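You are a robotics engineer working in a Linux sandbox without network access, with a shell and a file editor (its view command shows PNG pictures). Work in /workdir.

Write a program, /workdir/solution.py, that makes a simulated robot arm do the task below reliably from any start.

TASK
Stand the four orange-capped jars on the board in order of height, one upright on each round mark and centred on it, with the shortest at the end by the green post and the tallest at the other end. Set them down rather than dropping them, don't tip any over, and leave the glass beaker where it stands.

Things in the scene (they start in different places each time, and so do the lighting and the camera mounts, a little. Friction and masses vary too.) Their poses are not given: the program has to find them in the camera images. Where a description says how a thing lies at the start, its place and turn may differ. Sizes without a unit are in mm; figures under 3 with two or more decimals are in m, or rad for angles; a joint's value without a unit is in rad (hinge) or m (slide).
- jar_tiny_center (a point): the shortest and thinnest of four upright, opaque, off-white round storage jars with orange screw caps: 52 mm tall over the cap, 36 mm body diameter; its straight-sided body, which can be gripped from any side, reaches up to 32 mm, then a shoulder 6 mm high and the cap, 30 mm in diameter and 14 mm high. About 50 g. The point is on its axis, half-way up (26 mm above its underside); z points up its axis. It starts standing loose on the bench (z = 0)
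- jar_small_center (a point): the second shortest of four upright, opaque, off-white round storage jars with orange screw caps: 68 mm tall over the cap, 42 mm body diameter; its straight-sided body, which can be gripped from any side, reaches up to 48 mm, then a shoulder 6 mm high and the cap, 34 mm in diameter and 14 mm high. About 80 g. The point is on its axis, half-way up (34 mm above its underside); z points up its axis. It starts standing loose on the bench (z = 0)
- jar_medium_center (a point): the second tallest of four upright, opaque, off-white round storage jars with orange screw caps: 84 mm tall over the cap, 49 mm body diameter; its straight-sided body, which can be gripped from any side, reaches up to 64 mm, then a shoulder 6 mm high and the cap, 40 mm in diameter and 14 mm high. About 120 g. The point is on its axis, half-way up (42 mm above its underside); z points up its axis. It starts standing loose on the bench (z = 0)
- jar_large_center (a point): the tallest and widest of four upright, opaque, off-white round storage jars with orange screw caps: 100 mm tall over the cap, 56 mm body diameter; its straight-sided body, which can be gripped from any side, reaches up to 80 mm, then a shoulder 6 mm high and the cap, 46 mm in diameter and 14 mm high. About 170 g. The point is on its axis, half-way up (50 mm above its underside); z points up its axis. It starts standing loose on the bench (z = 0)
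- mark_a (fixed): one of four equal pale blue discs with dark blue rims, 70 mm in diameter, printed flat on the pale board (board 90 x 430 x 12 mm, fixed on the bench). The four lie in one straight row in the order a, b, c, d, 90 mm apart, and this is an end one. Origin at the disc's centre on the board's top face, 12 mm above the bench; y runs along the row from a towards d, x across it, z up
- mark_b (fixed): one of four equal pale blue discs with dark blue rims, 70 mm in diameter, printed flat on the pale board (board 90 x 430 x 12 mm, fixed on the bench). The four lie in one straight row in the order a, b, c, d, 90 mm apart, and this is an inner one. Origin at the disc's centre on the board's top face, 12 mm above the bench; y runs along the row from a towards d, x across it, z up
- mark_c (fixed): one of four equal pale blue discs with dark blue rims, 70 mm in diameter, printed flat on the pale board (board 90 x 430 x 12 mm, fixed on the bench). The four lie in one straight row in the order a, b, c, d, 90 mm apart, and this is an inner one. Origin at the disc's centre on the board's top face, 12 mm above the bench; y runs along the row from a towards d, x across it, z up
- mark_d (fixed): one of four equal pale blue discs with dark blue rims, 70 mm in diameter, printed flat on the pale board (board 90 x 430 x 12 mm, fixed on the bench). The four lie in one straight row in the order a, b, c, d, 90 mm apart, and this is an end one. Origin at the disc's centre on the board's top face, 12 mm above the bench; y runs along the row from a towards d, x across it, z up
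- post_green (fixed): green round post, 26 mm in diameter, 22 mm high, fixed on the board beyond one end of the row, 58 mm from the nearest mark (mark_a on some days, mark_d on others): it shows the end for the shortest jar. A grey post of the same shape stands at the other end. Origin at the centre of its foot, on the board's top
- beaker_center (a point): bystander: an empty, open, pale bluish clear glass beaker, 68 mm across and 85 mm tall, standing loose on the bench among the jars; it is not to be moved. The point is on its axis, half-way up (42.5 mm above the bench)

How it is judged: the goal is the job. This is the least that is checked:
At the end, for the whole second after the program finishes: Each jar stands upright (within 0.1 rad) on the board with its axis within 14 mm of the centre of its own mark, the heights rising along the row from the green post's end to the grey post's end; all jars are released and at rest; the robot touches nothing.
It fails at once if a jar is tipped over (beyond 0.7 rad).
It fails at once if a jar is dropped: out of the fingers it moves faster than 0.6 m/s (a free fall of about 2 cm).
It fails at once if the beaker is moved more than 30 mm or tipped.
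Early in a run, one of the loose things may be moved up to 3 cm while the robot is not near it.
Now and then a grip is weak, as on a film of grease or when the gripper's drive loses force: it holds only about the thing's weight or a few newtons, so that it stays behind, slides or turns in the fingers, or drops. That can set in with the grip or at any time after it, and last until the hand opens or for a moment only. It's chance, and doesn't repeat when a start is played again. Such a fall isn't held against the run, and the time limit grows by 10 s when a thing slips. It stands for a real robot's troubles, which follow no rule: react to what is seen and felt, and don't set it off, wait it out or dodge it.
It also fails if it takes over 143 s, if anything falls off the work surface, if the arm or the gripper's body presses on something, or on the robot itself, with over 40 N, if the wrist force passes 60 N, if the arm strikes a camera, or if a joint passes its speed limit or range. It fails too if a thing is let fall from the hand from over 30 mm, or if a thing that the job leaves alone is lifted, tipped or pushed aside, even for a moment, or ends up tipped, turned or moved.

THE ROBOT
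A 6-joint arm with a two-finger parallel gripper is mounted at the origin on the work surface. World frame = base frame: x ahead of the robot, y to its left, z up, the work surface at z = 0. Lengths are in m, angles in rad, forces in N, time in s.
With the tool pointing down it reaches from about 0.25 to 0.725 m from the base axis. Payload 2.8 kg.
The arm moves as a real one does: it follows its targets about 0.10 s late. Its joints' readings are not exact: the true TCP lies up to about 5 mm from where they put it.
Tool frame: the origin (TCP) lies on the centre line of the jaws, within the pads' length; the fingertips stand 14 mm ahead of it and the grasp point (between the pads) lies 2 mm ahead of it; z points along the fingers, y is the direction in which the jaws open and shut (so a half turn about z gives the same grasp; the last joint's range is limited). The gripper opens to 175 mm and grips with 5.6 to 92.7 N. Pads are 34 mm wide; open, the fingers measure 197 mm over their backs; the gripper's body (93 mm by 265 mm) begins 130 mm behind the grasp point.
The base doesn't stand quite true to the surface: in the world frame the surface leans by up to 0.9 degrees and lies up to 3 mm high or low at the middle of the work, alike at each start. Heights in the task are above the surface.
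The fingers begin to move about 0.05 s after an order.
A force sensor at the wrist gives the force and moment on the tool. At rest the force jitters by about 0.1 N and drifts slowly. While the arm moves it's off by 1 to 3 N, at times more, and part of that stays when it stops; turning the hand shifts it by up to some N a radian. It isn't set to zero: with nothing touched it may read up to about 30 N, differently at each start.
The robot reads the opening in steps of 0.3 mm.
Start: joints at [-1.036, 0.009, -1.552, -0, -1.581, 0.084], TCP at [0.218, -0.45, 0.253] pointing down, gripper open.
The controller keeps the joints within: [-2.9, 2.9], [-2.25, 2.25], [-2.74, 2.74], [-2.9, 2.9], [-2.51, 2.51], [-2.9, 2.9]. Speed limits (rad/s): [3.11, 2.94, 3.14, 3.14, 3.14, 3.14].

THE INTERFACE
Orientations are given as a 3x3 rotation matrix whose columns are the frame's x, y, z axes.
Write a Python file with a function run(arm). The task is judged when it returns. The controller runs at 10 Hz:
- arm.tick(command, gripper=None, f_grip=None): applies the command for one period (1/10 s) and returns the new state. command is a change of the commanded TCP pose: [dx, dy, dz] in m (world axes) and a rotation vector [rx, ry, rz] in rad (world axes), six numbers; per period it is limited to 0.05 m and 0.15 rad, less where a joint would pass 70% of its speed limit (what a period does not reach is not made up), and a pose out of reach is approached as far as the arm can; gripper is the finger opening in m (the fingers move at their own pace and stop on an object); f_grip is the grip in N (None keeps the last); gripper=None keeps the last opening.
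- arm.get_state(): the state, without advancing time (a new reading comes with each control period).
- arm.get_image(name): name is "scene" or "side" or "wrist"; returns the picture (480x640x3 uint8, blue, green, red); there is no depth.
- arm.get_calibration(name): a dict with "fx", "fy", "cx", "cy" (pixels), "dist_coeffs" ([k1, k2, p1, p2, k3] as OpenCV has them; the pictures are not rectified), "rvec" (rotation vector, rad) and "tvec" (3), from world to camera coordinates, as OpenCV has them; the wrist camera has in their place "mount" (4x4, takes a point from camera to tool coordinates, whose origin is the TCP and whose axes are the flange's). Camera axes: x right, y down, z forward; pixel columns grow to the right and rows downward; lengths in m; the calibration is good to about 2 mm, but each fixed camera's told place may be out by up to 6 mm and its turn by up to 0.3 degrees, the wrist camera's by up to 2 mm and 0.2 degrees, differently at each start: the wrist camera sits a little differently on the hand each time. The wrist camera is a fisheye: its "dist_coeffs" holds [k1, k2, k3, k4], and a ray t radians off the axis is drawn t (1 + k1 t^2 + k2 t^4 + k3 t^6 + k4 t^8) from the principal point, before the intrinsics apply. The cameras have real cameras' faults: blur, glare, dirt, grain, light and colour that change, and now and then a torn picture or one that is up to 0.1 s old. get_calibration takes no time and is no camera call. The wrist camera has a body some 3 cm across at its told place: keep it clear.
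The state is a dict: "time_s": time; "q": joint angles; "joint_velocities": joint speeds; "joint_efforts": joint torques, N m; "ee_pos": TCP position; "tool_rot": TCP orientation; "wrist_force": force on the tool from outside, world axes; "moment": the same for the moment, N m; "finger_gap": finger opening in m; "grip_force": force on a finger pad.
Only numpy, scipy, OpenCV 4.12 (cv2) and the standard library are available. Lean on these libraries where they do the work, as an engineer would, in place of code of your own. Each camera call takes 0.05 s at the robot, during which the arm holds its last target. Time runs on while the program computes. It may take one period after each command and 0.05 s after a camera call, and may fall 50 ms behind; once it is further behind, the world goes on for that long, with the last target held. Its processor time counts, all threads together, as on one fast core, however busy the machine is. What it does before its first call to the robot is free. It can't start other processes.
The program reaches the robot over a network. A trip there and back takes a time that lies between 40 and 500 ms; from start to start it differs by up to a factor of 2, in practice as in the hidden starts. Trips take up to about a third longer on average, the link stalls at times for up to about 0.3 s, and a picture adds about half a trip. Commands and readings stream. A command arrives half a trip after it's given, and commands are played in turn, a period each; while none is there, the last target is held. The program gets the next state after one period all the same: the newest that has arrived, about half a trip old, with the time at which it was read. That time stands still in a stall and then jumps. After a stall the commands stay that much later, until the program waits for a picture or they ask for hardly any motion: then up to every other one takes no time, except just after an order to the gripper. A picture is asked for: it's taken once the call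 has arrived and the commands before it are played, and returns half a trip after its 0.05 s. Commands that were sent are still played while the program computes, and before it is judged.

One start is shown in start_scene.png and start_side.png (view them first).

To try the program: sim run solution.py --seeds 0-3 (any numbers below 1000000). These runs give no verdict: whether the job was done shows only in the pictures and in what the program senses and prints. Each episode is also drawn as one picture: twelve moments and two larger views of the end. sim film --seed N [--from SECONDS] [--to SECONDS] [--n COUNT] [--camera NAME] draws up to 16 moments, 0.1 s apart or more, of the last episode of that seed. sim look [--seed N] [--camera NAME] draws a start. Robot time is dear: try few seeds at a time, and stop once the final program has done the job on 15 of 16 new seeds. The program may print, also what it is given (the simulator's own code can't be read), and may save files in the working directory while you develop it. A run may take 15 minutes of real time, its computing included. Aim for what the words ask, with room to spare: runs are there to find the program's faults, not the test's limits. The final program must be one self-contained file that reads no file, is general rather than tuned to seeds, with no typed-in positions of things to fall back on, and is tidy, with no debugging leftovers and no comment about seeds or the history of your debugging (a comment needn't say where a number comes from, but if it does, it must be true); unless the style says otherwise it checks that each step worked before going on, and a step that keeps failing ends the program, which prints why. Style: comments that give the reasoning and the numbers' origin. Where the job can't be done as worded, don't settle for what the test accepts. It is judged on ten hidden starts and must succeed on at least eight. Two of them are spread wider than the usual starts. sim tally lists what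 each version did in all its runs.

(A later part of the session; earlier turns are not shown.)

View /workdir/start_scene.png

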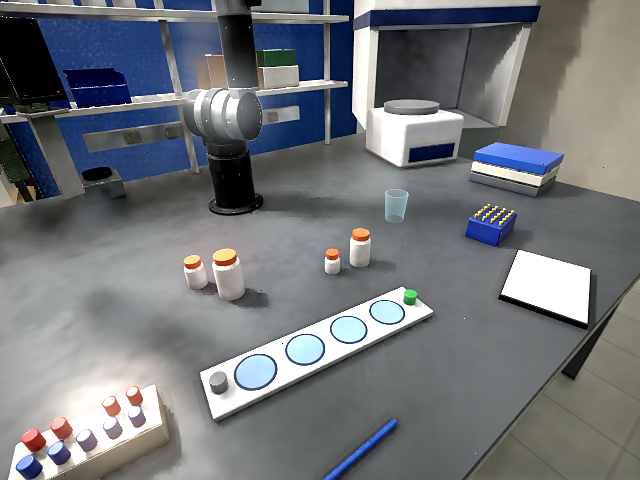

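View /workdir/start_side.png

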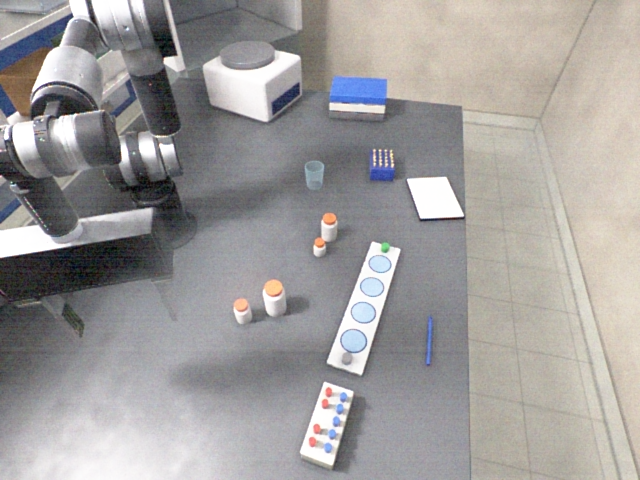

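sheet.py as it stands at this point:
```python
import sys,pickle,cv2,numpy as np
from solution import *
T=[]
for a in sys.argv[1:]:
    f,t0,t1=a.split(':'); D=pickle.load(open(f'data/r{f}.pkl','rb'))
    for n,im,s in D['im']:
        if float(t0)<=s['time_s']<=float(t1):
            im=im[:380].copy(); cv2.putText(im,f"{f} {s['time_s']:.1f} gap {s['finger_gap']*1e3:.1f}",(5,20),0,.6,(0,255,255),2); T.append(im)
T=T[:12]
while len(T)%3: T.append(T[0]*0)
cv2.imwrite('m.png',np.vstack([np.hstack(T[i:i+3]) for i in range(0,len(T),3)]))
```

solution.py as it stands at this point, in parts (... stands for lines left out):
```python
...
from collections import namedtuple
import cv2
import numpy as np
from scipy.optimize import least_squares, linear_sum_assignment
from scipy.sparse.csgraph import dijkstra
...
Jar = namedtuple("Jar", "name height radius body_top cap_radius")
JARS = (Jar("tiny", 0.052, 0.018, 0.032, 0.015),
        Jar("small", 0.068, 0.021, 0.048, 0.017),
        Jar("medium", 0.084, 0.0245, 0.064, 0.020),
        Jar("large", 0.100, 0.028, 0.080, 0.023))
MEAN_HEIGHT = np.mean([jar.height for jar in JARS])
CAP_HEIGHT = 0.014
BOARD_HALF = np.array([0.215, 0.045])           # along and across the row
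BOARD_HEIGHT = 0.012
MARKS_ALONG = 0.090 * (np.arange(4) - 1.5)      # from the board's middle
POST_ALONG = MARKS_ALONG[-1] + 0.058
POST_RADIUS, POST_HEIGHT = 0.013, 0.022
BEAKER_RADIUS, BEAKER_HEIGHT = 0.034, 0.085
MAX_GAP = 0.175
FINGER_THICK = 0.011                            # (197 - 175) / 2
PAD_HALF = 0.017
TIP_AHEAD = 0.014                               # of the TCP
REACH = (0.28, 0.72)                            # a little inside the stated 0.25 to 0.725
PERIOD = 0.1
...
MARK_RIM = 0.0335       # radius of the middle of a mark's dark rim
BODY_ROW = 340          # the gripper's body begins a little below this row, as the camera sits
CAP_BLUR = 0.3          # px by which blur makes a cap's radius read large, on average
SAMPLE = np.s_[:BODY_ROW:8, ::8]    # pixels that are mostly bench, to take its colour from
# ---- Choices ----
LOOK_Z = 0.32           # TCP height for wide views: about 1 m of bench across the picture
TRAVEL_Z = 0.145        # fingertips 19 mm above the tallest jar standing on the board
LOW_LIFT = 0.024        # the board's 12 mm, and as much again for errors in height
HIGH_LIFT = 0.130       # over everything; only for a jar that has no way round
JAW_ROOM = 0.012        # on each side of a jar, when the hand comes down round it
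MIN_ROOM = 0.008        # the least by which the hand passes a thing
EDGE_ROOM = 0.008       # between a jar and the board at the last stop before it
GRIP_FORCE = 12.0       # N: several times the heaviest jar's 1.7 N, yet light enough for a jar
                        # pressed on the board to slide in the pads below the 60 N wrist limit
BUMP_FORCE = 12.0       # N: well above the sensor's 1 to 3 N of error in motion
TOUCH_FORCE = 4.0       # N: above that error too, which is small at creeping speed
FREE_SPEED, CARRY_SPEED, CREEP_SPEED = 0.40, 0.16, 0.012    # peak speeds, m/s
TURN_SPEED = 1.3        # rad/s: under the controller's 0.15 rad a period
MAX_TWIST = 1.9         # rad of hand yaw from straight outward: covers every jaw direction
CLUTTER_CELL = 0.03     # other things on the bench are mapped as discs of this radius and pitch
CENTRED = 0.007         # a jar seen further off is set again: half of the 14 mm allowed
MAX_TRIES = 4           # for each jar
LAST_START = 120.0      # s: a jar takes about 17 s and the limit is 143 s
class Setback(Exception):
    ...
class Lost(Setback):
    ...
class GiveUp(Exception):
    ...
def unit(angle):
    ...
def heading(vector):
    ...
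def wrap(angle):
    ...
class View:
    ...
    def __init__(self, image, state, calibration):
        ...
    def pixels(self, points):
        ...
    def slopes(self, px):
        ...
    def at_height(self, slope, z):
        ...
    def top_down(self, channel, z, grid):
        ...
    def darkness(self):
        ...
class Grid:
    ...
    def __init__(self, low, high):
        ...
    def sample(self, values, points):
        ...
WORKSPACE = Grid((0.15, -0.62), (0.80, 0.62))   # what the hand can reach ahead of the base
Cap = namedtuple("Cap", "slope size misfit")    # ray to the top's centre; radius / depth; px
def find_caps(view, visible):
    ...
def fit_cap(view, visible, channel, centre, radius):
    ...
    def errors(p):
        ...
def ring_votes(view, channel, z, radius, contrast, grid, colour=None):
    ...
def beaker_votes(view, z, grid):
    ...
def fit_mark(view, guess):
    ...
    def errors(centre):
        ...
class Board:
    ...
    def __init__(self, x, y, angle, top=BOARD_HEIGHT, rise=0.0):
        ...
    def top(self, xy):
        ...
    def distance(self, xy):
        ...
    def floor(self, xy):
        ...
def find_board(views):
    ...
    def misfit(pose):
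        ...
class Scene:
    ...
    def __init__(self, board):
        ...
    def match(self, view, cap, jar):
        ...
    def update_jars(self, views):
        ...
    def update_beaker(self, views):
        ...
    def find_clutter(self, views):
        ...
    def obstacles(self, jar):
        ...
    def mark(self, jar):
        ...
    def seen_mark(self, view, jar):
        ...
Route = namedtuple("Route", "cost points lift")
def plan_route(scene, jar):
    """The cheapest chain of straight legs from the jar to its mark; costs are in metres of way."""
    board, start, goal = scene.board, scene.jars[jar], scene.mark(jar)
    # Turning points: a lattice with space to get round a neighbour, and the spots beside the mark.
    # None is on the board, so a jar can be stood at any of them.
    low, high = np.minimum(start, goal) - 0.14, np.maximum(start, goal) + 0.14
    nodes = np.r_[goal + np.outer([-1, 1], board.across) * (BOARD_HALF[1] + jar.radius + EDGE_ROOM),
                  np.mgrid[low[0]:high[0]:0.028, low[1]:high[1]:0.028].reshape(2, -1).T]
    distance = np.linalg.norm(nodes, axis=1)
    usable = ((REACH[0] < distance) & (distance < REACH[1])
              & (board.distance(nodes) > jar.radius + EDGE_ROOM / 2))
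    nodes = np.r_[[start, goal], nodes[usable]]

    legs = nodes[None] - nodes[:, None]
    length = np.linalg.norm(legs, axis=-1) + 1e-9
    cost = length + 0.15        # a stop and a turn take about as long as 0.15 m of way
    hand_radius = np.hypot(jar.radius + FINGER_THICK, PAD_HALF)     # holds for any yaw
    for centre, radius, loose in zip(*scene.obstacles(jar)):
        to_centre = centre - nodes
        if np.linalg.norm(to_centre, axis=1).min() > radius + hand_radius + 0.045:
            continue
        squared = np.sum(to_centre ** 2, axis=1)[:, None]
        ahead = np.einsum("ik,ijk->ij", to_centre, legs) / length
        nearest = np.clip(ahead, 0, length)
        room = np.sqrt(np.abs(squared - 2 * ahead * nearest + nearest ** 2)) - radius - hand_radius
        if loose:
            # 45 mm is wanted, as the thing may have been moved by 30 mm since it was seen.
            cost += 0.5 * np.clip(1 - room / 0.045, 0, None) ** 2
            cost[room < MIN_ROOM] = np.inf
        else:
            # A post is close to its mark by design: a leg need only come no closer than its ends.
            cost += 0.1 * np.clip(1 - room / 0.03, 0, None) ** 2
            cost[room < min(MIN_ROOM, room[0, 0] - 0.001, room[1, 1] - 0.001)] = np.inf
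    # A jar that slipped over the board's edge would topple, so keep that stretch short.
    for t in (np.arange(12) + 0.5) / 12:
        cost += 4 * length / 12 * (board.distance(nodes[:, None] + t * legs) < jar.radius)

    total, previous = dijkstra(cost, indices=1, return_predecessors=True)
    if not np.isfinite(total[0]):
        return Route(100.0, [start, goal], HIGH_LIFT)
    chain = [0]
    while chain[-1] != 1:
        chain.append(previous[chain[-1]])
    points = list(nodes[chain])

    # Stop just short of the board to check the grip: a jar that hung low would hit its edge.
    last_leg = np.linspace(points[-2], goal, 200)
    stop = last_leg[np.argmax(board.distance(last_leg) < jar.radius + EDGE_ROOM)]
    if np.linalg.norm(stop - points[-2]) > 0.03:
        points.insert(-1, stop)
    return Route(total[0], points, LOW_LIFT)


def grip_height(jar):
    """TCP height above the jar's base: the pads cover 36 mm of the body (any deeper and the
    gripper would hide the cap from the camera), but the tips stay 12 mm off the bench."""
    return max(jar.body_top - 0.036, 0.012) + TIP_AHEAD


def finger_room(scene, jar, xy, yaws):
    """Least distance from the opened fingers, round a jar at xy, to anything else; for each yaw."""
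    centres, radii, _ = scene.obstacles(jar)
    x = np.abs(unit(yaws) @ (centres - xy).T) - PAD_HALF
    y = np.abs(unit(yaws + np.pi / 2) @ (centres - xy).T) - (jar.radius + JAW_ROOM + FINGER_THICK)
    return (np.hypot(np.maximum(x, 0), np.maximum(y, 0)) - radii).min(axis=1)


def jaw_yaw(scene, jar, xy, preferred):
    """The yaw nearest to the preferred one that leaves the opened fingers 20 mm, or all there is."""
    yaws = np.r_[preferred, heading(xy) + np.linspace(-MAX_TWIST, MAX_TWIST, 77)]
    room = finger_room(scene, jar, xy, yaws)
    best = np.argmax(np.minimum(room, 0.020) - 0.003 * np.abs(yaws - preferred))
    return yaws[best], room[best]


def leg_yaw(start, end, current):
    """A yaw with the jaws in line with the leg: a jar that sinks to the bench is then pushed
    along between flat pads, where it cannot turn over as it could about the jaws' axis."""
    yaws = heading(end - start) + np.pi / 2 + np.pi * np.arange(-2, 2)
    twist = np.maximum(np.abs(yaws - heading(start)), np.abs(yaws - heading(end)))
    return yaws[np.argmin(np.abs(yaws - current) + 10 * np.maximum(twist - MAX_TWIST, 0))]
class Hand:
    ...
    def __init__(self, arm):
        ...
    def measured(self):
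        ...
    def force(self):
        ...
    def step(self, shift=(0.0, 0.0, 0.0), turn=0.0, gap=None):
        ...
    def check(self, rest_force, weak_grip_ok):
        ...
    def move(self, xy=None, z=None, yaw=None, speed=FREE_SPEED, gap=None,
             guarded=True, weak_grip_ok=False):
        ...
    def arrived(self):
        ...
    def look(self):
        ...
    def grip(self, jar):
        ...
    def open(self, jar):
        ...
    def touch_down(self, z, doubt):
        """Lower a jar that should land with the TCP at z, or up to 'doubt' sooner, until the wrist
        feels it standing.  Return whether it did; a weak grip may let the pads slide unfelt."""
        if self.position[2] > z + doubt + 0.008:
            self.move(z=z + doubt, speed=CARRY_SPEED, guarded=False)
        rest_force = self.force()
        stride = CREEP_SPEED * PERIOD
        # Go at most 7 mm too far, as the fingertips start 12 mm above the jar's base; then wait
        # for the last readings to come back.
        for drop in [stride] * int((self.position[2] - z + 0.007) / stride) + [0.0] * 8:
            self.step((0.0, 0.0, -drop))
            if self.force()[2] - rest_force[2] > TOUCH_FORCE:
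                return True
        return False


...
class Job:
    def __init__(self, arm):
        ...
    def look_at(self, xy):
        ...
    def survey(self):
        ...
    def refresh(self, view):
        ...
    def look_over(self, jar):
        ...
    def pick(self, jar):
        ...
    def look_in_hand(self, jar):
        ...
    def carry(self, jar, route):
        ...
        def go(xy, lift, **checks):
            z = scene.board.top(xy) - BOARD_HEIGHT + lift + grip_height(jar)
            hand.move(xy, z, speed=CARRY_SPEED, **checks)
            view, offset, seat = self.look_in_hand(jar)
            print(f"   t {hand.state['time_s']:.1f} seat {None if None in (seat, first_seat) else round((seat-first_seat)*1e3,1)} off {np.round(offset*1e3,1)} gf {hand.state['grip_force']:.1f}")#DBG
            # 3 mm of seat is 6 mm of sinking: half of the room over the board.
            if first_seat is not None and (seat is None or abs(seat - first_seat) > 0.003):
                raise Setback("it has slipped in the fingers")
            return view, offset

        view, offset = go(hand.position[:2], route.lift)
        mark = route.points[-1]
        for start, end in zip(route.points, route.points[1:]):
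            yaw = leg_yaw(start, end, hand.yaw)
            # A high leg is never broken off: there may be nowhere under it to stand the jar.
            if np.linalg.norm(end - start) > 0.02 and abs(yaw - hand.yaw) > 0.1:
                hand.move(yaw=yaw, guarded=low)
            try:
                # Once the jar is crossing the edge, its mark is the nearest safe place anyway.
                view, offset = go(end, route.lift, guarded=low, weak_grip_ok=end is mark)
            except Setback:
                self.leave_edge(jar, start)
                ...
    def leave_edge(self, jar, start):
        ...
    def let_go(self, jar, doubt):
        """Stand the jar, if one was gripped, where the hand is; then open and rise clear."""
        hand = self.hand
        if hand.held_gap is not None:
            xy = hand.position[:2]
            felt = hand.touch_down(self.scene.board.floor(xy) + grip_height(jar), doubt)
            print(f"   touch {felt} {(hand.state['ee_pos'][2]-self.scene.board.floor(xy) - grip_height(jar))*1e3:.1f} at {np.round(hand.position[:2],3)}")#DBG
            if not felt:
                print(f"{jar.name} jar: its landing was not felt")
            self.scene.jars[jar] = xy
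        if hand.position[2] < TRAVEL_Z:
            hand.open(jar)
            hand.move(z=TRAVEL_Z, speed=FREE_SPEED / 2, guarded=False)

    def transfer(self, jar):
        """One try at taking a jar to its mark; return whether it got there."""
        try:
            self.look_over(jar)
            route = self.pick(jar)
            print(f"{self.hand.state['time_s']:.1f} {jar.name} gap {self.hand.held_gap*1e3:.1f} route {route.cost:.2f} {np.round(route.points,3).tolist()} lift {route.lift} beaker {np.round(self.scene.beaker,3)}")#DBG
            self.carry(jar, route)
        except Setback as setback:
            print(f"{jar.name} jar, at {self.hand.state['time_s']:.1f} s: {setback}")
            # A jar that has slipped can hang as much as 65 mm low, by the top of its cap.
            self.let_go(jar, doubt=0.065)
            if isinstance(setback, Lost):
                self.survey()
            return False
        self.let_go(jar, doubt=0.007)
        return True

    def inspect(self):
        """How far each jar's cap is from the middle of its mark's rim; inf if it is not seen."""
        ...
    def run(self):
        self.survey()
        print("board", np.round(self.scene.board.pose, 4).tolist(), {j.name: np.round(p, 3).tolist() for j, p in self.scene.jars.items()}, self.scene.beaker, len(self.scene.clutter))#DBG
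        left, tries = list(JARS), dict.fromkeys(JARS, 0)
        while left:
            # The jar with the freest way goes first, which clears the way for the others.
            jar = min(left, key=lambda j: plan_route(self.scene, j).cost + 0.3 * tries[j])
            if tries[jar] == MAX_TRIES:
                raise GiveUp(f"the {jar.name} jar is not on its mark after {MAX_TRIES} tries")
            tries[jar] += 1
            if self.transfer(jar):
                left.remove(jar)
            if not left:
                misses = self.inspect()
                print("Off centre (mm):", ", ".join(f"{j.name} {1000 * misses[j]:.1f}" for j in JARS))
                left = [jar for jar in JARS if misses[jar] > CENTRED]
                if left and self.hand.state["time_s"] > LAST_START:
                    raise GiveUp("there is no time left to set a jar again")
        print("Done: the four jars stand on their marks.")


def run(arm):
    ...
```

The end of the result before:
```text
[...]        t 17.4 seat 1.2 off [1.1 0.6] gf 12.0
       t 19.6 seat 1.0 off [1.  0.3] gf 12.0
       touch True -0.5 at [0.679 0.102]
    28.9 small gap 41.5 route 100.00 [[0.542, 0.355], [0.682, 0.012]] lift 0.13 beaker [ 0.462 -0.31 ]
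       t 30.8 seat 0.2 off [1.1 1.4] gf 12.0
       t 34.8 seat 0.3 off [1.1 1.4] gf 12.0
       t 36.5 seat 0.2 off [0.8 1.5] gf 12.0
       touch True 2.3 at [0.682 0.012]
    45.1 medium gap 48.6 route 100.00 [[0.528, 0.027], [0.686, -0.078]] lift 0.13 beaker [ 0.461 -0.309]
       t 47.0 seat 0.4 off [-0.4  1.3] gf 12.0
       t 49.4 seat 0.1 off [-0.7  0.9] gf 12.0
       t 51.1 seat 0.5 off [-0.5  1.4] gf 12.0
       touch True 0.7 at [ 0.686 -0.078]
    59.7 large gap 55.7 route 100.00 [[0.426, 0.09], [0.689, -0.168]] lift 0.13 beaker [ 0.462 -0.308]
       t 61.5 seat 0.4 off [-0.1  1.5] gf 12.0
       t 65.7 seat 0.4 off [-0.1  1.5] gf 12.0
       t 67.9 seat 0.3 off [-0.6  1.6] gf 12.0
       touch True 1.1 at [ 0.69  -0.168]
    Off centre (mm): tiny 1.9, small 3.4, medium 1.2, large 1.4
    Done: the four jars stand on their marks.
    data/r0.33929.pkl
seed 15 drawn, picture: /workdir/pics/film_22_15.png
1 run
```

```bash
cd /workdir; python3 - <<'E'
import pickle,numpy as np,glob
for f,R in (('0.29934',[(56.9,65.5)]),('0.33070',[(14.6,21)])):
    D=pickle.load(open(f'data/r{f}.pkl','rb'))
    for c,g,s in D['log']:
        if any(a<s['time_s']<b for a,b in R): print('%.2f'%s['time_s'],s['ee_pos'].round(4),'g',g and round(g,4),'gap %.4f gf %.1f'%(s['finger_gap'],s['grip_force']),s['wrist_force'].round(1))
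E
sim film --seed 14 --from 14.8 --to 22 --n 12 --camera wrist; python3 sheet.py 0.29934:13:14 0.29934:58:60 0.33070:21:25
```

View /workdir/m.png

```text
57.02 [ 0.4221 -0.0026  0.0463] g None gap 0.0415 gf 12.0 [-1.9 20.8  4.7]
57.12 [ 0.4223 -0.0026  0.0463] g None gap 0.0415 gf 12.0 [-2.3 21.2  4.9]
57.23 [ 0.4242 -0.002   0.0465] g None gap 0.0415 gf 12.0 [-2.6 21.1  4.4]
57.33 [ 0.4284 -0.0006  0.0465] g 0.0427 gap 0.0415 gf 12.0 [-2.3 21.   4.5]
57.42 [0.4351 0.0014 0.0463] g 0.0427 gap 0.0420 gf 0.0 [-2.6 20.8  5.8]
57.53 [0.4462 0.0048 0.0462] g 0.0427 gap 0.0426 gf 0.7 [-1.9 21.7  6.3]
57.62 [0.4574 0.0082 0.046 ] g 0.0427 gap 0.0426 gf 0.1 [-1.2 20.4  5.7]
57.73 [0.4715 0.0124 0.0459] g 0.0427 gap 0.0426 gf 0.1 [-1.9 18.4  5.8]
57.83 [0.4883 0.0172 0.0458] g 0.0427 gap 0.0426 gf 0.1 [-1.9 21.7  6.4]
57.93 [0.5034 0.0217 0.0456] g 0.0427 gap 0.0426 gf 0.1 [-3.3 19.7  5.5]
58.03 [0.5174 0.0259 0.0455] g 0.0427 gap 0.0426 gf 0.1 [-1.5 20.8  6.3]
58.13 [0.5299 0.0297 0.0453] g 0.0427 gap 0.0426 gf 0.1 [-1.5 21.4  6.4]
58.23 [0.5405 0.0329 0.0451] g 0.0427 gap 0.0426 gf 0.1 [-2.1 21.8  6.1]
58.33 [0.5476 0.0351 0.045 ] g 0.0427 gap 0.0426 gf 0.1 [-1.2 21.   6.8]
58.42 [0.5524 0.0365 0.0451] g 0.0427 gap 0.0426 gf 0.1 [-1.4 21.   6.4]
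58.52 [0.5543 0.0371 0.0454] g 0.0427 gap 0.0426 gf 0.1 [-1.7 21.1  5.9]
58.84 [0.5544 0.0371 0.0456] g 0.0427 gap 0.0426 gf 0.0 [-2.2 21.   5.9]
58.94 [0.5544 0.0371 0.0456] g 0.0427 gap 0.0426 gf 0.0 [-2.1 21.1  5.8]
59.04 [0.5544 0.0371 0.0456] g 0.0427 gap 0.0426 gf 0.0 [-2.1 21.   5.8]
59.13 [0.5544 0.0371 0.0456] g 0.0427 gap 0.0426 gf 0.0 [-2.1 21.   5.8]
59.24 [0.5544 0.0371 0.0456] g 0.0427 gap 0.0426 gf 0.0 [-1.9 20.9  6.1]
59.33 [0.5544 0.0371 0.045 ] g 0.0427 gap 0.0426 gf 0.0 [-2.2 21.3  5.8]
59.44 [0.5554 0.0373 0.0438] g 0.0427 gap 0.0426 gf 0.1 [-1.9 21.1  6.5]
59.53 [0.5554 0.0373 0.0422] g 0.0427 gap 0.0426 gf 0.0 [-1.9 21.3  5.7]
59.63 [0.5549 0.0372 0.0404] g 0.0427 gap 0.0426 gf 0.0 [-1.9 20.8  5.5]
59.74 [0.5547 0.0372 0.0388] g 0.0427 gap 0.0426 gf 0.0 [-1.7 20.8  6.2]
59.84 [0.5547 0.0372 0.0375] g 0.0427 gap 0.0426 gf 0.0 [-2.  20.4  6.1]
59.93 [0.5546 0.0371 0.0363] g 0.0427 gap 0.0426 gf 0.0 [-1.7 20.9  5.9]
60.03 [0.5546 0.0371 0.0351] g 0.0427 gap 0.0426 gf 0.0 [-1.9 20.7  6.4]
60.13 [0.5546 0.0371 0.0339] g 0.0427 gap 0.0426 gf 0.0 [-1.9 21.2  6.1]
60.24 [0.5546 0.0371 0.0325] g 0.0427 gap 0.0426 gf 0.0 [-2.  20.5  5.9]
60.34 [0.5546 0.0371 0.0313] g 0.0427 gap 0.0426 gf 0.0 [-2.1 20.9  6.2]
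60.44 [0.5546 0.0371 0.0301] g 0.0427 gap 0.0426 gf 0.0 [-1.8 21.1  6. ]
60.53 [0.5546 0.0371 0.029 ] g 0.0427 gap 0.0426 gf 0.0 [-1.8 21.1  5.8]
60.63 [0.5546 0.0371 0.0278] g 0.0427 gap 0.0426 gf 0.0 [-1.7 21.5  6.2]
60.73 [0.5546 0.0371 0.0266] g 0.0427 gap 0.0426 gf 0.0 [-2.  21.1  6.3]
60.83 [0.5546 0.0371 0.0255] g 0.0427 gap 0.0426 gf 0.0 [-1.6 21.   6. ]
60.94 [0.5546 0.0371 0.0241] g 0.0427 gap 0.0426 gf 0.0 [-1.9 20.8  5.9]
61.03 [0.5546 0.0371 0.023 ] g 0.0427 gap 0.0426 gf 0.0 [-2.2 21.   6. ]
61.14 [0.5546 0.0371 0.0217] g 0.0427 gap 0.0426 gf 0.0 [-2.  21.2  6. ]
61.24 [0.5546 0.0371 0.0205] g 0.0427 gap 0.0426 gf 0.0 [-1.7 20.9  6.1]
61.33 [0.5546 0.0371 0.0202] g 0.0427 gap 0.0426 gf 8.4 [-6.2 21.7 22.9]
61.43 [0.5547 0.0371 0.0201] g 0.066 gap 0.0426 gf 13.3 [-10.   21.8  32.5]
61.53 [0.5537 0.0369 0.0201] g 0.066 gap 0.0449 gf 23.0 [-25.1  13.9  51.8]
61.63 [0.5532 0.0367 0.0201] g 0.066 gap 0.0460 gf 23.9 [-24.7  13.4  53.7]
61.74 [0.5532 0.0367 0.0201] g 0.066 gap 0.0460 gf 23.9 [-24.8  13.4  53.7]
61.83 [0.5532 0.0367 0.0201] g 0.066 gap 0.0460 gf 23.9 [-24.7  13.4  53.6]
61.94 [0.5532 0.0367 0.0201] g 0.066 gap 0.0460 gf 23.9 [-24.9  13.4  53.7]
62.04 [0.5532 0.0367 0.0201] g 0.066 gap 0.0460 gf 23.9 [-24.8  13.4  53.8]
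62.13 [0.5532 0.0367 0.0201] g 0.066 gap 0.0460 gf 23.9 [-24.8  13.4  53.7]
62.23 [0.5532 0.0367 0.0201] g 0.066 gap 0.0460 gf 23.9 [-24.8  13.3  53.8]
62.33 [0.5532 0.0367 0.0201] g 0.066 gap 0.0460 gf 23.9 [-24.8  13.4  53.8]
62.43 [0.5532 0.0367 0.0201] g 0.066 gap 0.0460 gf 23.9 [-24.8  13.4  53.7]
62.53 [0.5532 0.0367 0.0201] g 0.066 gap 0.0460 gf 23.9 [-24.8  13.4  53.8]
62.63 [0.5532 0.0367 0.0201] g 0.066 gap 0.0460 gf 23.9 [-24.8  13.3  53.7]
62.74 [0.5532 0.0367 0.0201] g 0.066 gap 0.0460 gf 23.9 [-24.8  13.3  53.7]
62.84 [0.5532 0.0367 0.0201] g 0.066 gap 0.0460 gf 23.9 [-24.8  13.5  53.7]
62.94 [0.5532 0.0367 0.0201] g 0.066 gap 0.0460 gf 23.9 [-24.8  13.4  53.7]
63.04 [0.5532 0.0367 0.0201] g 0.066 gap 0.0460 gf 23.9 [-24.8  13.4  53.7]
63.13 [0.5532 0.0367 0.0201] g 0.066 gap 0.0460 gf 23.9 [-24.8  13.3  53.7]
63.23 [0.5532 0.0367 0.0201] g 0.066 gap 0.0460 gf 23.9 [-24.8  13.3  53.6]
63.34 [0.5532 0.0367 0.0201] g 0.066 gap 0.0460 gf 23.9 [-24.7  13.4  53.7]
63.43 [0.5532 0.0367 0.0201] g 0.066 gap 0.0460 gf 23.9 [-24.8  13.3  53.7]
63.54 [0.5532 0.0367 0.0201] g 0.066 gap 0.0460 gf 23.9 [-24.8  13.3  53.7]
63.63 [0.5532 0.0367 0.0201] g 0.066 gap 0.0460 gf 23.9 [-24.8  13.3  53.7]
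63.73 [0.5532 0.0367 0.0201] g 0.066 gap 0.0460 gf 23.9 [-24.8  13.4  53.6]
63.83 [0.5532 0.0367 0.0201] g 0.066 gap 0.0460 gf 23.9 [-24.8  13.4  53.7]
14.86 [ 0.5318 -0.0348  0.0628] g None gap 0.0486 gf 12.0 [ 5.8  4.3 -4.3]
14.96 [ 0.532  -0.0348  0.063 ] g 0.0498 gap 0.0486 gf 12.0 [ 4.9  4.2 -4.8]
15.06 [ 0.5354 -0.0334  0.065 ] g 0.0498 gap 0.0494 gf 0.0 [ 4.8  2.5 -1.7]
15.15 [ 0.5418 -0.0292  0.0658] g 0.0498 gap 0.0497 gf 1.0 [ 4.   3.3 -0.9]
15.25 [ 0.5497 -0.022   0.0651] g 0.0498 gap 0.0497 gf 2.9 [0.6 2.3 3.6]
15.35 [ 0.556  -0.0159  0.0657] g 0.0498 gap 0.0517 gf 17.2 [-18.2  -7.9  36.7]
15.46 [ 0.5691 -0.0071  0.0673] g 0.0498 gap 0.0750 gf 18.6 [-15.3  -7.3  42.2]
15.56 [ 5.789e-01 -3.000e-04  6.770e-02] g 0.0498 gap 0.0957 gf 19.5 [-11.5  -6.8  45.9]
15.65 [0.5795 0.0008 0.0673] g 0.0498 gap 0.0983 gf 19.1 [-15.1  -6.9  43. ]
15.76 [0.5794 0.0006 0.0674] g 0.0498 gap 0.0897 gf 20.7 [-13.4  -7.6  48.6]
15.86 [0.583  0.0027 0.0665] g 0.0498 gap 0.0594 gf 0.1 [ 9.2  6.1 -0.5]
15.95 [0.5844 0.0037 0.0656] g 0.0498 gap 0.0511 gf 0.0 [ 5.9  4.6 -2.5]
16.06 [0.584  0.0041 0.0648] g 0.0498 gap 0.0500 gf 0.0 [ 5.6  4.4 -2.5]
16.15 [0.5835 0.0042 0.0641] g 0.0498 gap 0.0497 gf 0.0 [ 5.7  4.4 -2.6]
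16.25 [0.5833 0.0043 0.0637] g 0.0498 gap 0.0497 gf 0.0 [ 5.7  4.4 -2.4]
16.36 [0.5832 0.0044 0.0633] g 0.0498 gap 0.0497 gf 0.0 [ 5.9  4.6 -2.5]
16.46 [0.5834 0.0045 0.0627] g 0.0498 gap 0.0497 gf 0.0 [ 5.9  4.2 -2.4]
16.56 [0.5834 0.0045 0.0616] g 0.0498 gap 0.0497 gf 0.0 [ 5.9  4.8 -2.3]
16.66 [0.5833 0.0045 0.0601] g 0.0498 gap 0.0497 gf 0.0 [ 6.   4.8 -2.6]
16.75 [0.5832 0.0045 0.0589] g 0.0498 gap 0.0497 gf 0.0 [ 5.9  4.4 -2.1]
16.85 [0.5832 0.0045 0.0576] g 0.0498 gap 0.0497 gf 0.0 [ 5.7  4.3 -2. ]
16.96 [0.5832 0.0045 0.0563] g 0.0498 gap 0.0497 gf 0.0 [ 6.   4.2 -2.3]
17.06 [0.5832 0.0045 0.0551] g 0.0498 gap 0.0497 gf 0.0 [ 5.7  4.5 -2.1]
17.16 [0.5832 0.0045 0.0539] g 0.0498 gap 0.0497 gf 0.0 [ 5.9  4.5 -2.2]
17.26 [0.5832 0.0046 0.0527] g 0.0498 gap 0.0497 gf 0.0 [ 5.7  4.6 -2.4]
17.35 [0.5832 0.0046 0.0516] g 0.0498 gap 0.0497 gf 0.0 [ 5.8  4.6 -2.4]
17.45 [0.5832 0.0045 0.0504] g 0.0498 gap 0.0497 gf 0.0 [ 6.   4.5 -2.3]
17.55 [0.5832 0.0046 0.0492] g 0.0498 gap 0.0497 gf 0.0 [ 5.9  4.5 -2.4]
17.66 [0.5832 0.0046 0.0479] g 0.0498 gap 0.0497 gf 0.0 [ 5.9  4.3 -2.5]
17.75 [0.5832 0.0046 0.0468] g 0.0498 gap 0.0497 gf 0.0 [ 5.5  4.9 -2.5]
17.85 [0.5831 0.0045 0.0457] g 0.0498 gap 0.0497 gf 0.0 [ 5.7  4.5 -2.5]
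17.95 [0.5831 0.0045 0.0454] g 0.0498 gap 0.0497 gf 0.0 [ 5.8  4.4 -2.3]
18.05 [0.5831 0.0045 0.0454] g 0.0498 gap 0.0497 gf 0.0 [ 5.9  4.4 -2.4]
18.15 [0.5831 0.0045 0.0454] g 0.0498 gap 0.0497 gf 0.0 [ 5.8  4.4 -2.5]
18.26 [0.5831 0.0045 0.0454] g 0.0498 gap 0.0497 gf 0.0 [ 5.7  4.4 -2.5]
18.36 [0.5831 0.0045 0.0454] g 0.0498 gap 0.0497 gf 0.0 [ 5.9  4.4 -2.5]
18.45 [0.5831 0.0045 0.0454] g 0.0498 gap 0.0497 gf 0.0 [ 5.9  4.5 -2.5]
18.55 [0.5831 0.0044 0.0454] g 0.073 gap 0.0497 gf 0.0 [ 5.9  4.5 -2.7]
18.66 [0.5831 0.0043 0.0454] g 0.073 gap 0.0554 gf 0.0 [ 5.8  4.5 -2.4]
18.75 [0.5831 0.0042 0.0454] g 0.073 gap 0.0696 gf 0.0 [ 5.9  4.5 -2.5]
18.86 [0.5831 0.0042 0.0454] g 0.073 gap 0.0727 gf 0.0 [ 5.9  4.4 -2.5]
18.95 [0.5831 0.0042 0.0454] g None gap 0.0730 gf 0.0 [ 5.9  4.4 -2.4]
19.06 [0.5831 0.0042 0.0454] g None gap 0.0730 gf 0.0 [ 6.   4.4 -2.5]
19.16 [0.5817 0.0041 0.0471] g None gap 0.0730 gf 0.0 [ 4.5  3.8 -4.3]
19.26 [0.5812 0.0041 0.0581] g None gap 0.0730 gf 0.0 [ 6.6  2.8 -3.8]
19.36 [0.5827 0.0042 0.0763] g None gap 0.0730 gf 0.0 [ 5.4  2.7 -3.7]
19.45 [0.5835 0.0043 0.0946] g None gap 0.0730 gf 0.0 [ 6.5  3.8 -1.7]
19.55 [0.5838 0.0043 0.1138] g None gap 0.0730 gf 0.0 [ 4.8  4.3 -1.8]
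19.66 [0.5841 0.0043 0.1313] g None gap 0.0730 gf 0.0 [ 5.6  4.5 -1.7]
19.75 [0.5841 0.0043 0.1412] g None gap 0.0730 gf 0.0 [ 6.2  4.8 -1.4]
19.85 [0.5838 0.0043 0.1453] g None gap 0.0730 gf 0.0 [ 5.9  4.4 -1.7]
19.96 [0.5832 0.0042 0.1455] g None gap 0.0730 gf 0.0 [ 5.9  4.3 -2.5]
20.06 [0.5831 0.0042 0.1455] g 0.175 gap 0.0730 gf 0.0 [ 5.8  4.6 -2.7]
20.16 [0.5827 0.0042 0.1456] g 0.175 gap 0.0784 gf 0.0 [ 6.1  4.4 -3. ]
20.26 [0.5815 0.0041 0.1484] g 0.175 gap 0.1005 gf 0.0 [ 6.8  3.5 -4.4]
20.35 [0.5801 0.004  0.1562] g 0.175 gap 0.1233 gf 0.0 [ 6.2  3.9 -5.1]
20.46 [0.5776 0.0038 0.1713] g 0.175 gap 0.1505 gf 0.0 [ 6.2  5.6 -3.7]
20.56 [0.5745 0.0036 0.1896] g 0.175 gap 0.1710 gf 0.0 [ 7.5  3.7 -4.5]
20.66 [0.571  0.0039 0.2109] g 0.175 gap 0.1744 gf 0.0 [ 8.4  4.2 -2.1]
20.76 [0.5671 0.0046 0.2337] g 0.175 gap 0.1749 gf 0.0 [ 5.3  4.1 -3.2]
20.86 [0.5633 0.0054 0.2563] g 0.175 gap 0.1749 gf 0.0 [ 7.1  4.4 -2.8]
20.95 [0.5599 0.0061 0.2757] g 0.175 gap 0.1749 gf 0.0 [ 7.3  5.  -3.8]
picture: /workdir/pics/part_0_14.png
```

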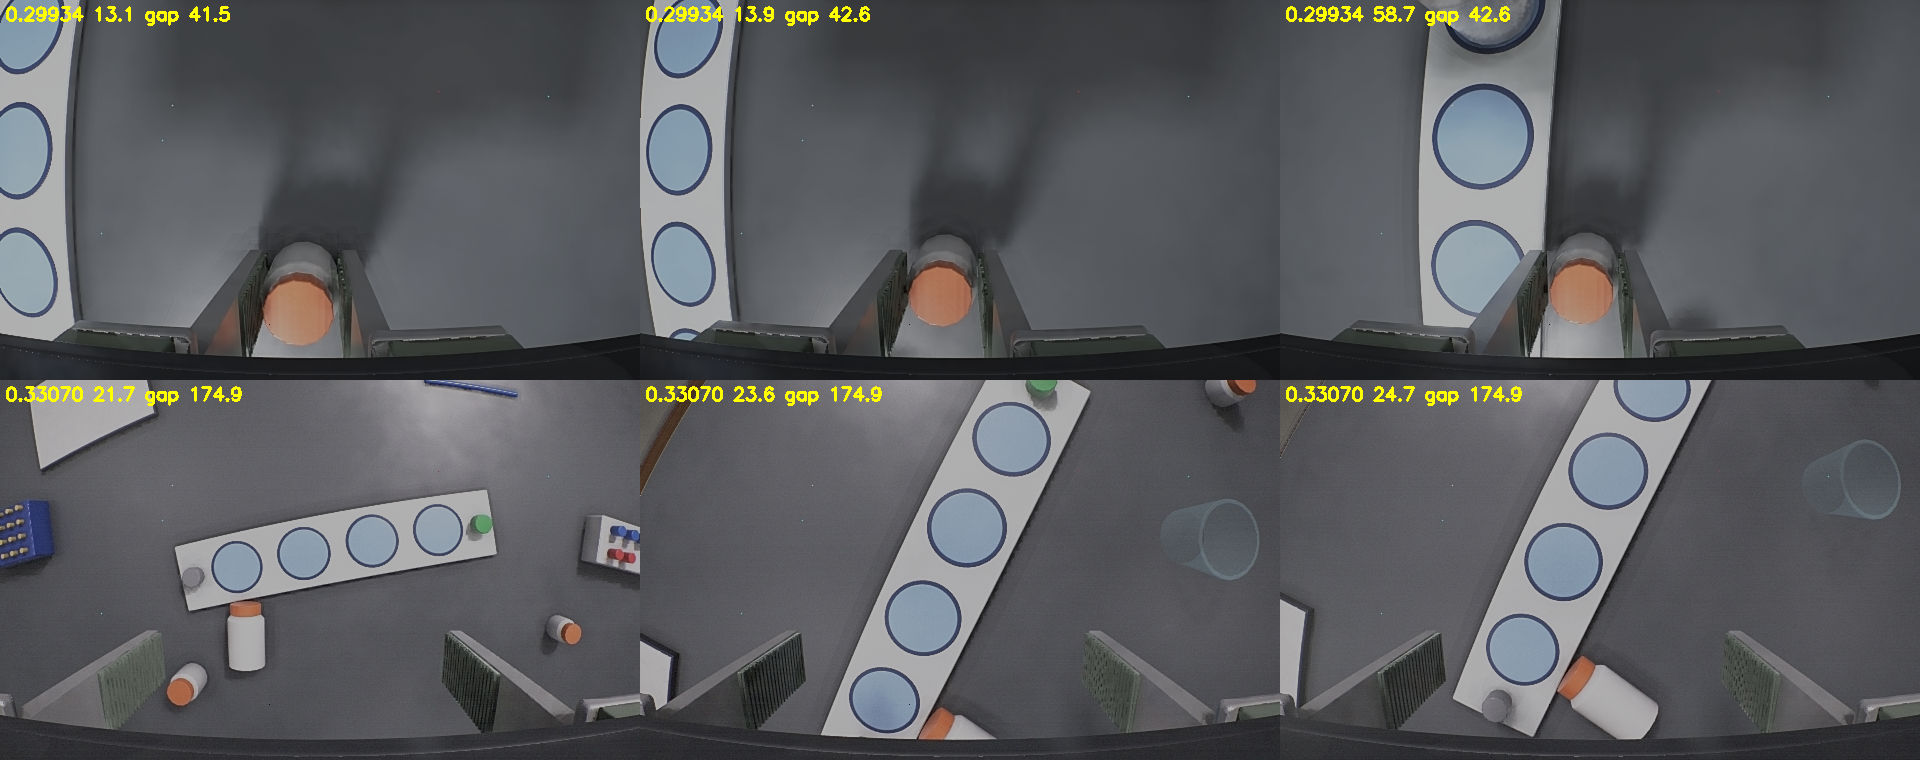

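```bash
cd /workdir; python3 - <<'E'
s=open('solution.py').read()
def rep(a,b):
    global s
    assert s.count(a)==1,(a,s.count(a)); s=s.replace(a,b)
a=s.index("    points = list(nodes[chain])"); b=s.index("def grip_height")
s=s[:a]+'''    return Route(total[0], list(nodes[chain]), LOW_LIFT)


def edge_crossing(board, jar, start, end):
    """Where on a leg the jar is just short of the board and just over it; None if it never is."""
    way = np.linspace(start, end, 300)
    room = board.distance(way) - jar.radius
    if room[0] < -EDGE_ROOM or room.min() > EDGE_ROOM / 2:
        return None
    return way[np.argmax(room < EDGE_ROOM)], way[np.argmax(room <= max(-EDGE_ROOM, room.min()))]


'''+s[b:]
a=s.index("def finger_room"); b=s.index("def jaw_yaw")
s=s[:a]+'''def finger_room(scene, jar, xy, yaws):
    """Least distance from the opened fingers, round a jar at xy, to anything else; for each yaw."""
    centres, radii, _ = scene.obstacles(jar)
    x_axes, y_axes = unit(yaws), unit(yaws + np.pi / 2)
    backs = jar.radius + JAW_ROOM + FINGER_THICK
    x = np.abs(x_axes @ (centres - xy).T) - PAD_HALF
    y = np.abs(y_axes @ (centres - xy).T) - backs
    room = (np.hypot(np.maximum(x, 0), np.maximum(y, 0)) - radii).min(axis=1)
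    # Round a short jar on the bench the fingertips are no higher than the board.
    if scene.board.distance(xy) > 0 and grip_height(jar) - TIP_AHEAD < 2 * BOARD_HEIGHT:
        for a, b in np.mgrid[-1:2, -1:2].reshape(2, -1).T:
            outline = xy + a * PAD_HALF * x_axes + b * backs * y_axes
            room = np.minimum(room, scene.board.distance(outline))
    return room


'''+s[b:]
rep("""            try:
                # Once the jar is crossing the edge, its mark is the nearest safe place anyway.
                view, offset = go(end, route.lift, guarded=low, weak_grip_ok=end is mark)
""","""            crossing = edge_crossing(scene.board, jar, start, end) if low else None
            try:
                if crossing:
                    # A jar that hung low would catch on the edge: check it at the last moment,
                    # and cross so slowly that the hand can stop before levering the jar over.
                    go(crossing[0], route.lift)
                    hand.move(crossing[1], speed=EDGE_SPEED, weak_grip_ok=True)
                # Over the edge, the leg's end is the nearest safe place even for a weak grip.
                view, offset = go(end, route.lift, guarded=low, weak_grip_ok=bool(crossing))
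""")
rep("FREE_SPEED, CARRY_SPEED, CREEP_SPEED = 0.40, 0.16, 0.012    # peak speeds, m/s","""FREE_SPEED = 0.40       # m/s, at the peak of a move
CARRY_SPEED = 0.16      # too slow for a jar that lands on the move to trip over its own rim
EDGE_SPEED = 0.03       # onto the board: 9 mm in the 0.3 s it takes to feel something and stop
CREEP_SPEED = 0.012     # setting down: 4 mm in that time, taken up by the jar sliding in the pads""")
rep("EDGE_ROOM = 0.008       # between a jar and the board at the last stop before it","EDGE_ROOM = 0.008       # a jar is taken slowly from this far short of the board to this far over")
rep("""            xy = hand.position[:2]
            felt""","""            xy = hand.position[:2]
            if finger_room(self.scene, jar, xy, np.array([hand.yaw]))[0] < MIN_ROOM:
                hand.move(yaw=jaw_yaw(self.scene, jar, xy, hand.yaw)[0], guarded=False)
            felt""")
rep("""                self.survey()
            return False
        self.let_go(jar, doubt=0.007)
        return True
""","""                self.survey()
        else:
            self.let_go(jar, doubt=0.007)
            return True
        # It may have slipped right over its mark; the inspection at the end will tell.
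        return np.linalg.norm(self.scene.jars[jar] - self.scene.mark(jar)) < CENTRED / 2 and not again
""".replace(" and not again",""))
rep("Go at most 7 mm too far","Go at most 6 mm too far"); rep("- z + 0.007) / stride","- z + 0.006) / stride")
open('solution.py','w').write(s)
E
(cat solution.py rec.txt inj.txt; echo "PLAN={1:('leg',True),3:('edge',True),5:('over',True)}") > dev.py; sim run dev.py --seeds 13-14 | grep -v "mark corr"
```

```text
seed 13: ran (124.36 s, 3.92 s of it while the program computed)
  peaks (forces smoothed over 0.04 s; joint_speed as a share of its limit): {'wrist_N': 26.92, 'joint_speed': 0.42}
  printed:
    board [0.6352, 0.0148, 4.9443, 0.0072, 0.0008] {'tiny': [0.473, 0.341], 'large': [0.47, -0.209], 'medium': [0.438, 0.143], 'small': [0.427, -0.002]} [ 0.406 -0.304] 12
    13.9 small gap 41.5 route 0.64 [[0.423, -0.002], [0.625, 0.059]] lift 0.024 beaker [ 0.405 -0.303]
       t 14.9 seat 2.3 off [-1.8 -1.8] gf 12.0
    >>> loosen leg 15.25
       t 16.8 seat 10.0 off [-1.2 -8.2] gf 12.0
    small jar, at 17.0 s: it has slipped in the fingers
       touch False -4.3 at [0.554 0.037]
    small jar: its landing was not felt
    29.9 small gap 41.5 route 0.49 [[0.55, 0.034], [0.625, 0.059]] lift 0.024 beaker [ 0.405 -0.303]
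       t 30.9 seat 0.0 off [-0.1 -1.7] gf 12.0
       t 33.6 seat -0.2 off [-1.6 -0.4] gf 12.0
       t 35.7 seat 0.7 off [-1.2 -1.5] gf 12.0
       touch True 0.1 at [0.623 0.063]
    45.6 medium gap 48.8 route 0.93 [[0.437, 0.144], [0.57, -0.047], [0.646, -0.029]] lift 0.024 beaker [ 0.406 -0.304]
    medium jar, at 45.9 s: the grip has gone weak
       touch False -4.2 at [0.437 0.144]
    medium jar: its landing was not felt
    56.2 large gap 55.4 route 0.93 [[0.483, -0.228], [0.539, -0.172], [0.666, -0.117]] lift 0.024 beaker [ 0.404 -0.302]
       t 57.2 seat -0.0 off [-2.  -0.8] gf 12.0
       t 58.5 seat 0.1 off [-1.9 -0.8] gf 12.0
       t 60.4 seat 0.3 off [-1.7 -0.3] gf 12.0
       t 62.6 seat 1.0 off [-1.5 -1. ] gf 12.0
       touch True -0.1 at [ 0.664 -0.112]
    73.0 tiny gap 35.5 route 0.99 [[0.471, 0.341], [0.535, 0.13], [0.604, 0.146]] lift 0.024 beaker [ 0.404 -0.302]
       t 74.0 seat 0.0 off [-0.1 -1.9] gf 12.0
       t 76.5 seat 0.1 off [-0.1 -1.8] gf 12.0
       t 79.2 seat -0.0 off [1.9 0. ] gf 12.0
    >>> loosen over 80.2667
       t 81.3 seat 3.2 off [1.9 2.7] gf 12.0
    tiny jar, at 81.5 s: it has slipped in the fingers
       touch False -5.5 at [0.604 0.146]
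    tiny jar: its landing was not felt
    92.4 medium gap 48.3 route 1.06 [[0.438, 0.142], [0.57, -0.047], [0.646, -0.029]] lift 0.024 beaker [ 0.405 -0.305]
       t 93.6 seat -0.0 off [ 1.3 -1.4] gf 12.0
       t 96.3 seat -0.0 off [ 1.5 -1.4] gf 12.0
       t 98.5 seat -0.3 off [1.7 0.6] gf 12.0
       t 100.8 seat -0.2 off [1.7 0.6] gf 12.0
       touch True 1.1 at [ 0.644 -0.025]
    Off centre (mm): tiny 7.6, small 0.2, medium 1.0, large 0.1
    115.2 tiny gap 35.5 route 0.31 [[0.608, 0.143], [0.604, 0.146]] lift 0.024 beaker [ 0.405 -0.305]
       t 116.1 seat 0.0 off [ 2.  -0.7] gf 12.0
       t 116.7 seat 0.0 off [ 2.  -0.7] gf 12.0
       t 117.6 seat 0.0 off [ 2.  -0.6] gf 12.0
       touch True 0.3 at [0.603 0.15 ]
    Off centre (mm): tiny 2.2, small 1.7, medium 1.7, large 2.9
    Done: the four jars stand on their marks.
    data/r0.29934.pkl
seed 14: ran (109.3 s, 2.27 s of it while the program computed)
  peaks (forces smoothed over 0.04 s; joint_speed as a share of its limit): {'wrist_N': 19.38, 'joint_speed': 0.56}
  printed:
    board [0.6093, -0.0263, 1.7773, 0.009, -0.0017] {'large': [0.437, 0.267], 'tiny': [0.507, -0.363], 'medium': [0.494, -0.065], 'small': [0.424, 0.177]} [ 0.45  -0.204] 16
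    12.2 medium gap 48.6 route 0.60 [[0.493, -0.065], [0.6, 0.018]] lift 0.024 beaker [ 0.448 -0.202]
       t 13.3 seat 0.0 off [-1. -1.] gf 12.0
    >>> loosen leg 13.4917
       t 14.2 seat 9.1 off [ 1.9 -6.9] gf 12.0
    medium jar, at 14.4 s: it has slipped in the fingers
       touch False -4.3 at [ 0.532 -0.035]
    medium jar: its landing was not felt
    25.2 medium gap 48.6 route 0.56 [[0.53, -0.034], [0.6, 0.018]] lift 0.024 beaker [ 0.449 -0.201]
       t 26.2 seat 0.6 off [-1.1 -0.7] gf 12.0
       t 26.9 seat 0.0 off [-1.3 -0.6] gf 12.0
       t 29.1 seat 0.9 off [-0.9 -0.9] gf 12.0
       touch True 0.2 at [0.599 0.02 ]
    38.2 tiny gap 35.5 route 0.89 [[0.508, -0.362], [0.564, -0.194], [0.637, -0.158]] lift 0.024 beaker [ 0.45  -0.202]
    tiny jar, at 38.9 s: the grip has gone weak
       touch True 5.7 at [ 0.508 -0.362]
    48.8 small gap 41.7 route 1.08 [[0.424, 0.177], [0.508, -0.07], [0.619, -0.07]] lift 0.024 beaker [ 0.449 -0.201]
       t 49.8 seat -0.2 off [ 1.  -0.7] gf 12.0
       t 53.4 seat -0.2 off [ 0.7 -0.7] gf 12.0
       t 56.2 seat -0.6 off [ 1.  -0.1] gf 12.0
       t 58.3 seat 0.1 off [1.  0.6] gf 12.0
       touch True 1.1 at [ 0.618 -0.07 ]
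    67.0 large gap 55.4 route 1.10 [[0.437, 0.266], [0.502, 0.089], [0.582, 0.106]] lift 0.024 beaker [ 0.449 -0.201]
       t 68.1 seat -0.1 off [ 1.  -0.7] gf 12.0
       t 70.3 seat 0.1 off [ 1.  -0.7] gf 12.0
       t 72.9 seat -0.4 off [0.8 0.5] gf 12.0
    >>> loosen over 74.0667
       t 75.0 seat 2.5 off [0.9 2.1] gf 12.0
       touch False -4.3 at [0.582 0.105]
    large jar: its landing was not felt
    86.3 tiny gap 35.5 route 0.93 [[0.509, -0.364], [0.565, -0.196], [0.637, -0.158]] lift 0.024 beaker [ 0.45  -0.202]
    tiny jar, at 86.7 s: the grip has gone weak
       touch False -4.1 at [ 0.509 -0.364]
    tiny jar: its landing was not felt
    95.5 tiny gap 35.5 route 0.94 [[0.51, -0.366], [0.566, -0.198], [0.637, -0.158]] lift 0.024 beaker [ 0.451 -0.203]
       t 96.5 seat -0.8 off [-1.5 -0.7] gf 12.0
       t 98.7 seat -0.8 off [-1.6 -0.8] gf 12.0
       t 100.7 seat 0.2 off [-1.9  0.1] gf 12.0
       t 102.8 seat 0.3 off [-1.8 -0. ] gf 12.0
       touch True -0.0 at [ 0.637 -0.156]
    Off centre (mm): tiny 2.1, small 2.7, medium 0.4, large 5.7
    Done: the four jars stand on their marks.
    data/r0.33070.pkl
seed 13 drawn, picture: /workdir/pics/film_24_13.png
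seed 14 drawn, picture: /workdir/pics/film_24_14.png
2 run
```

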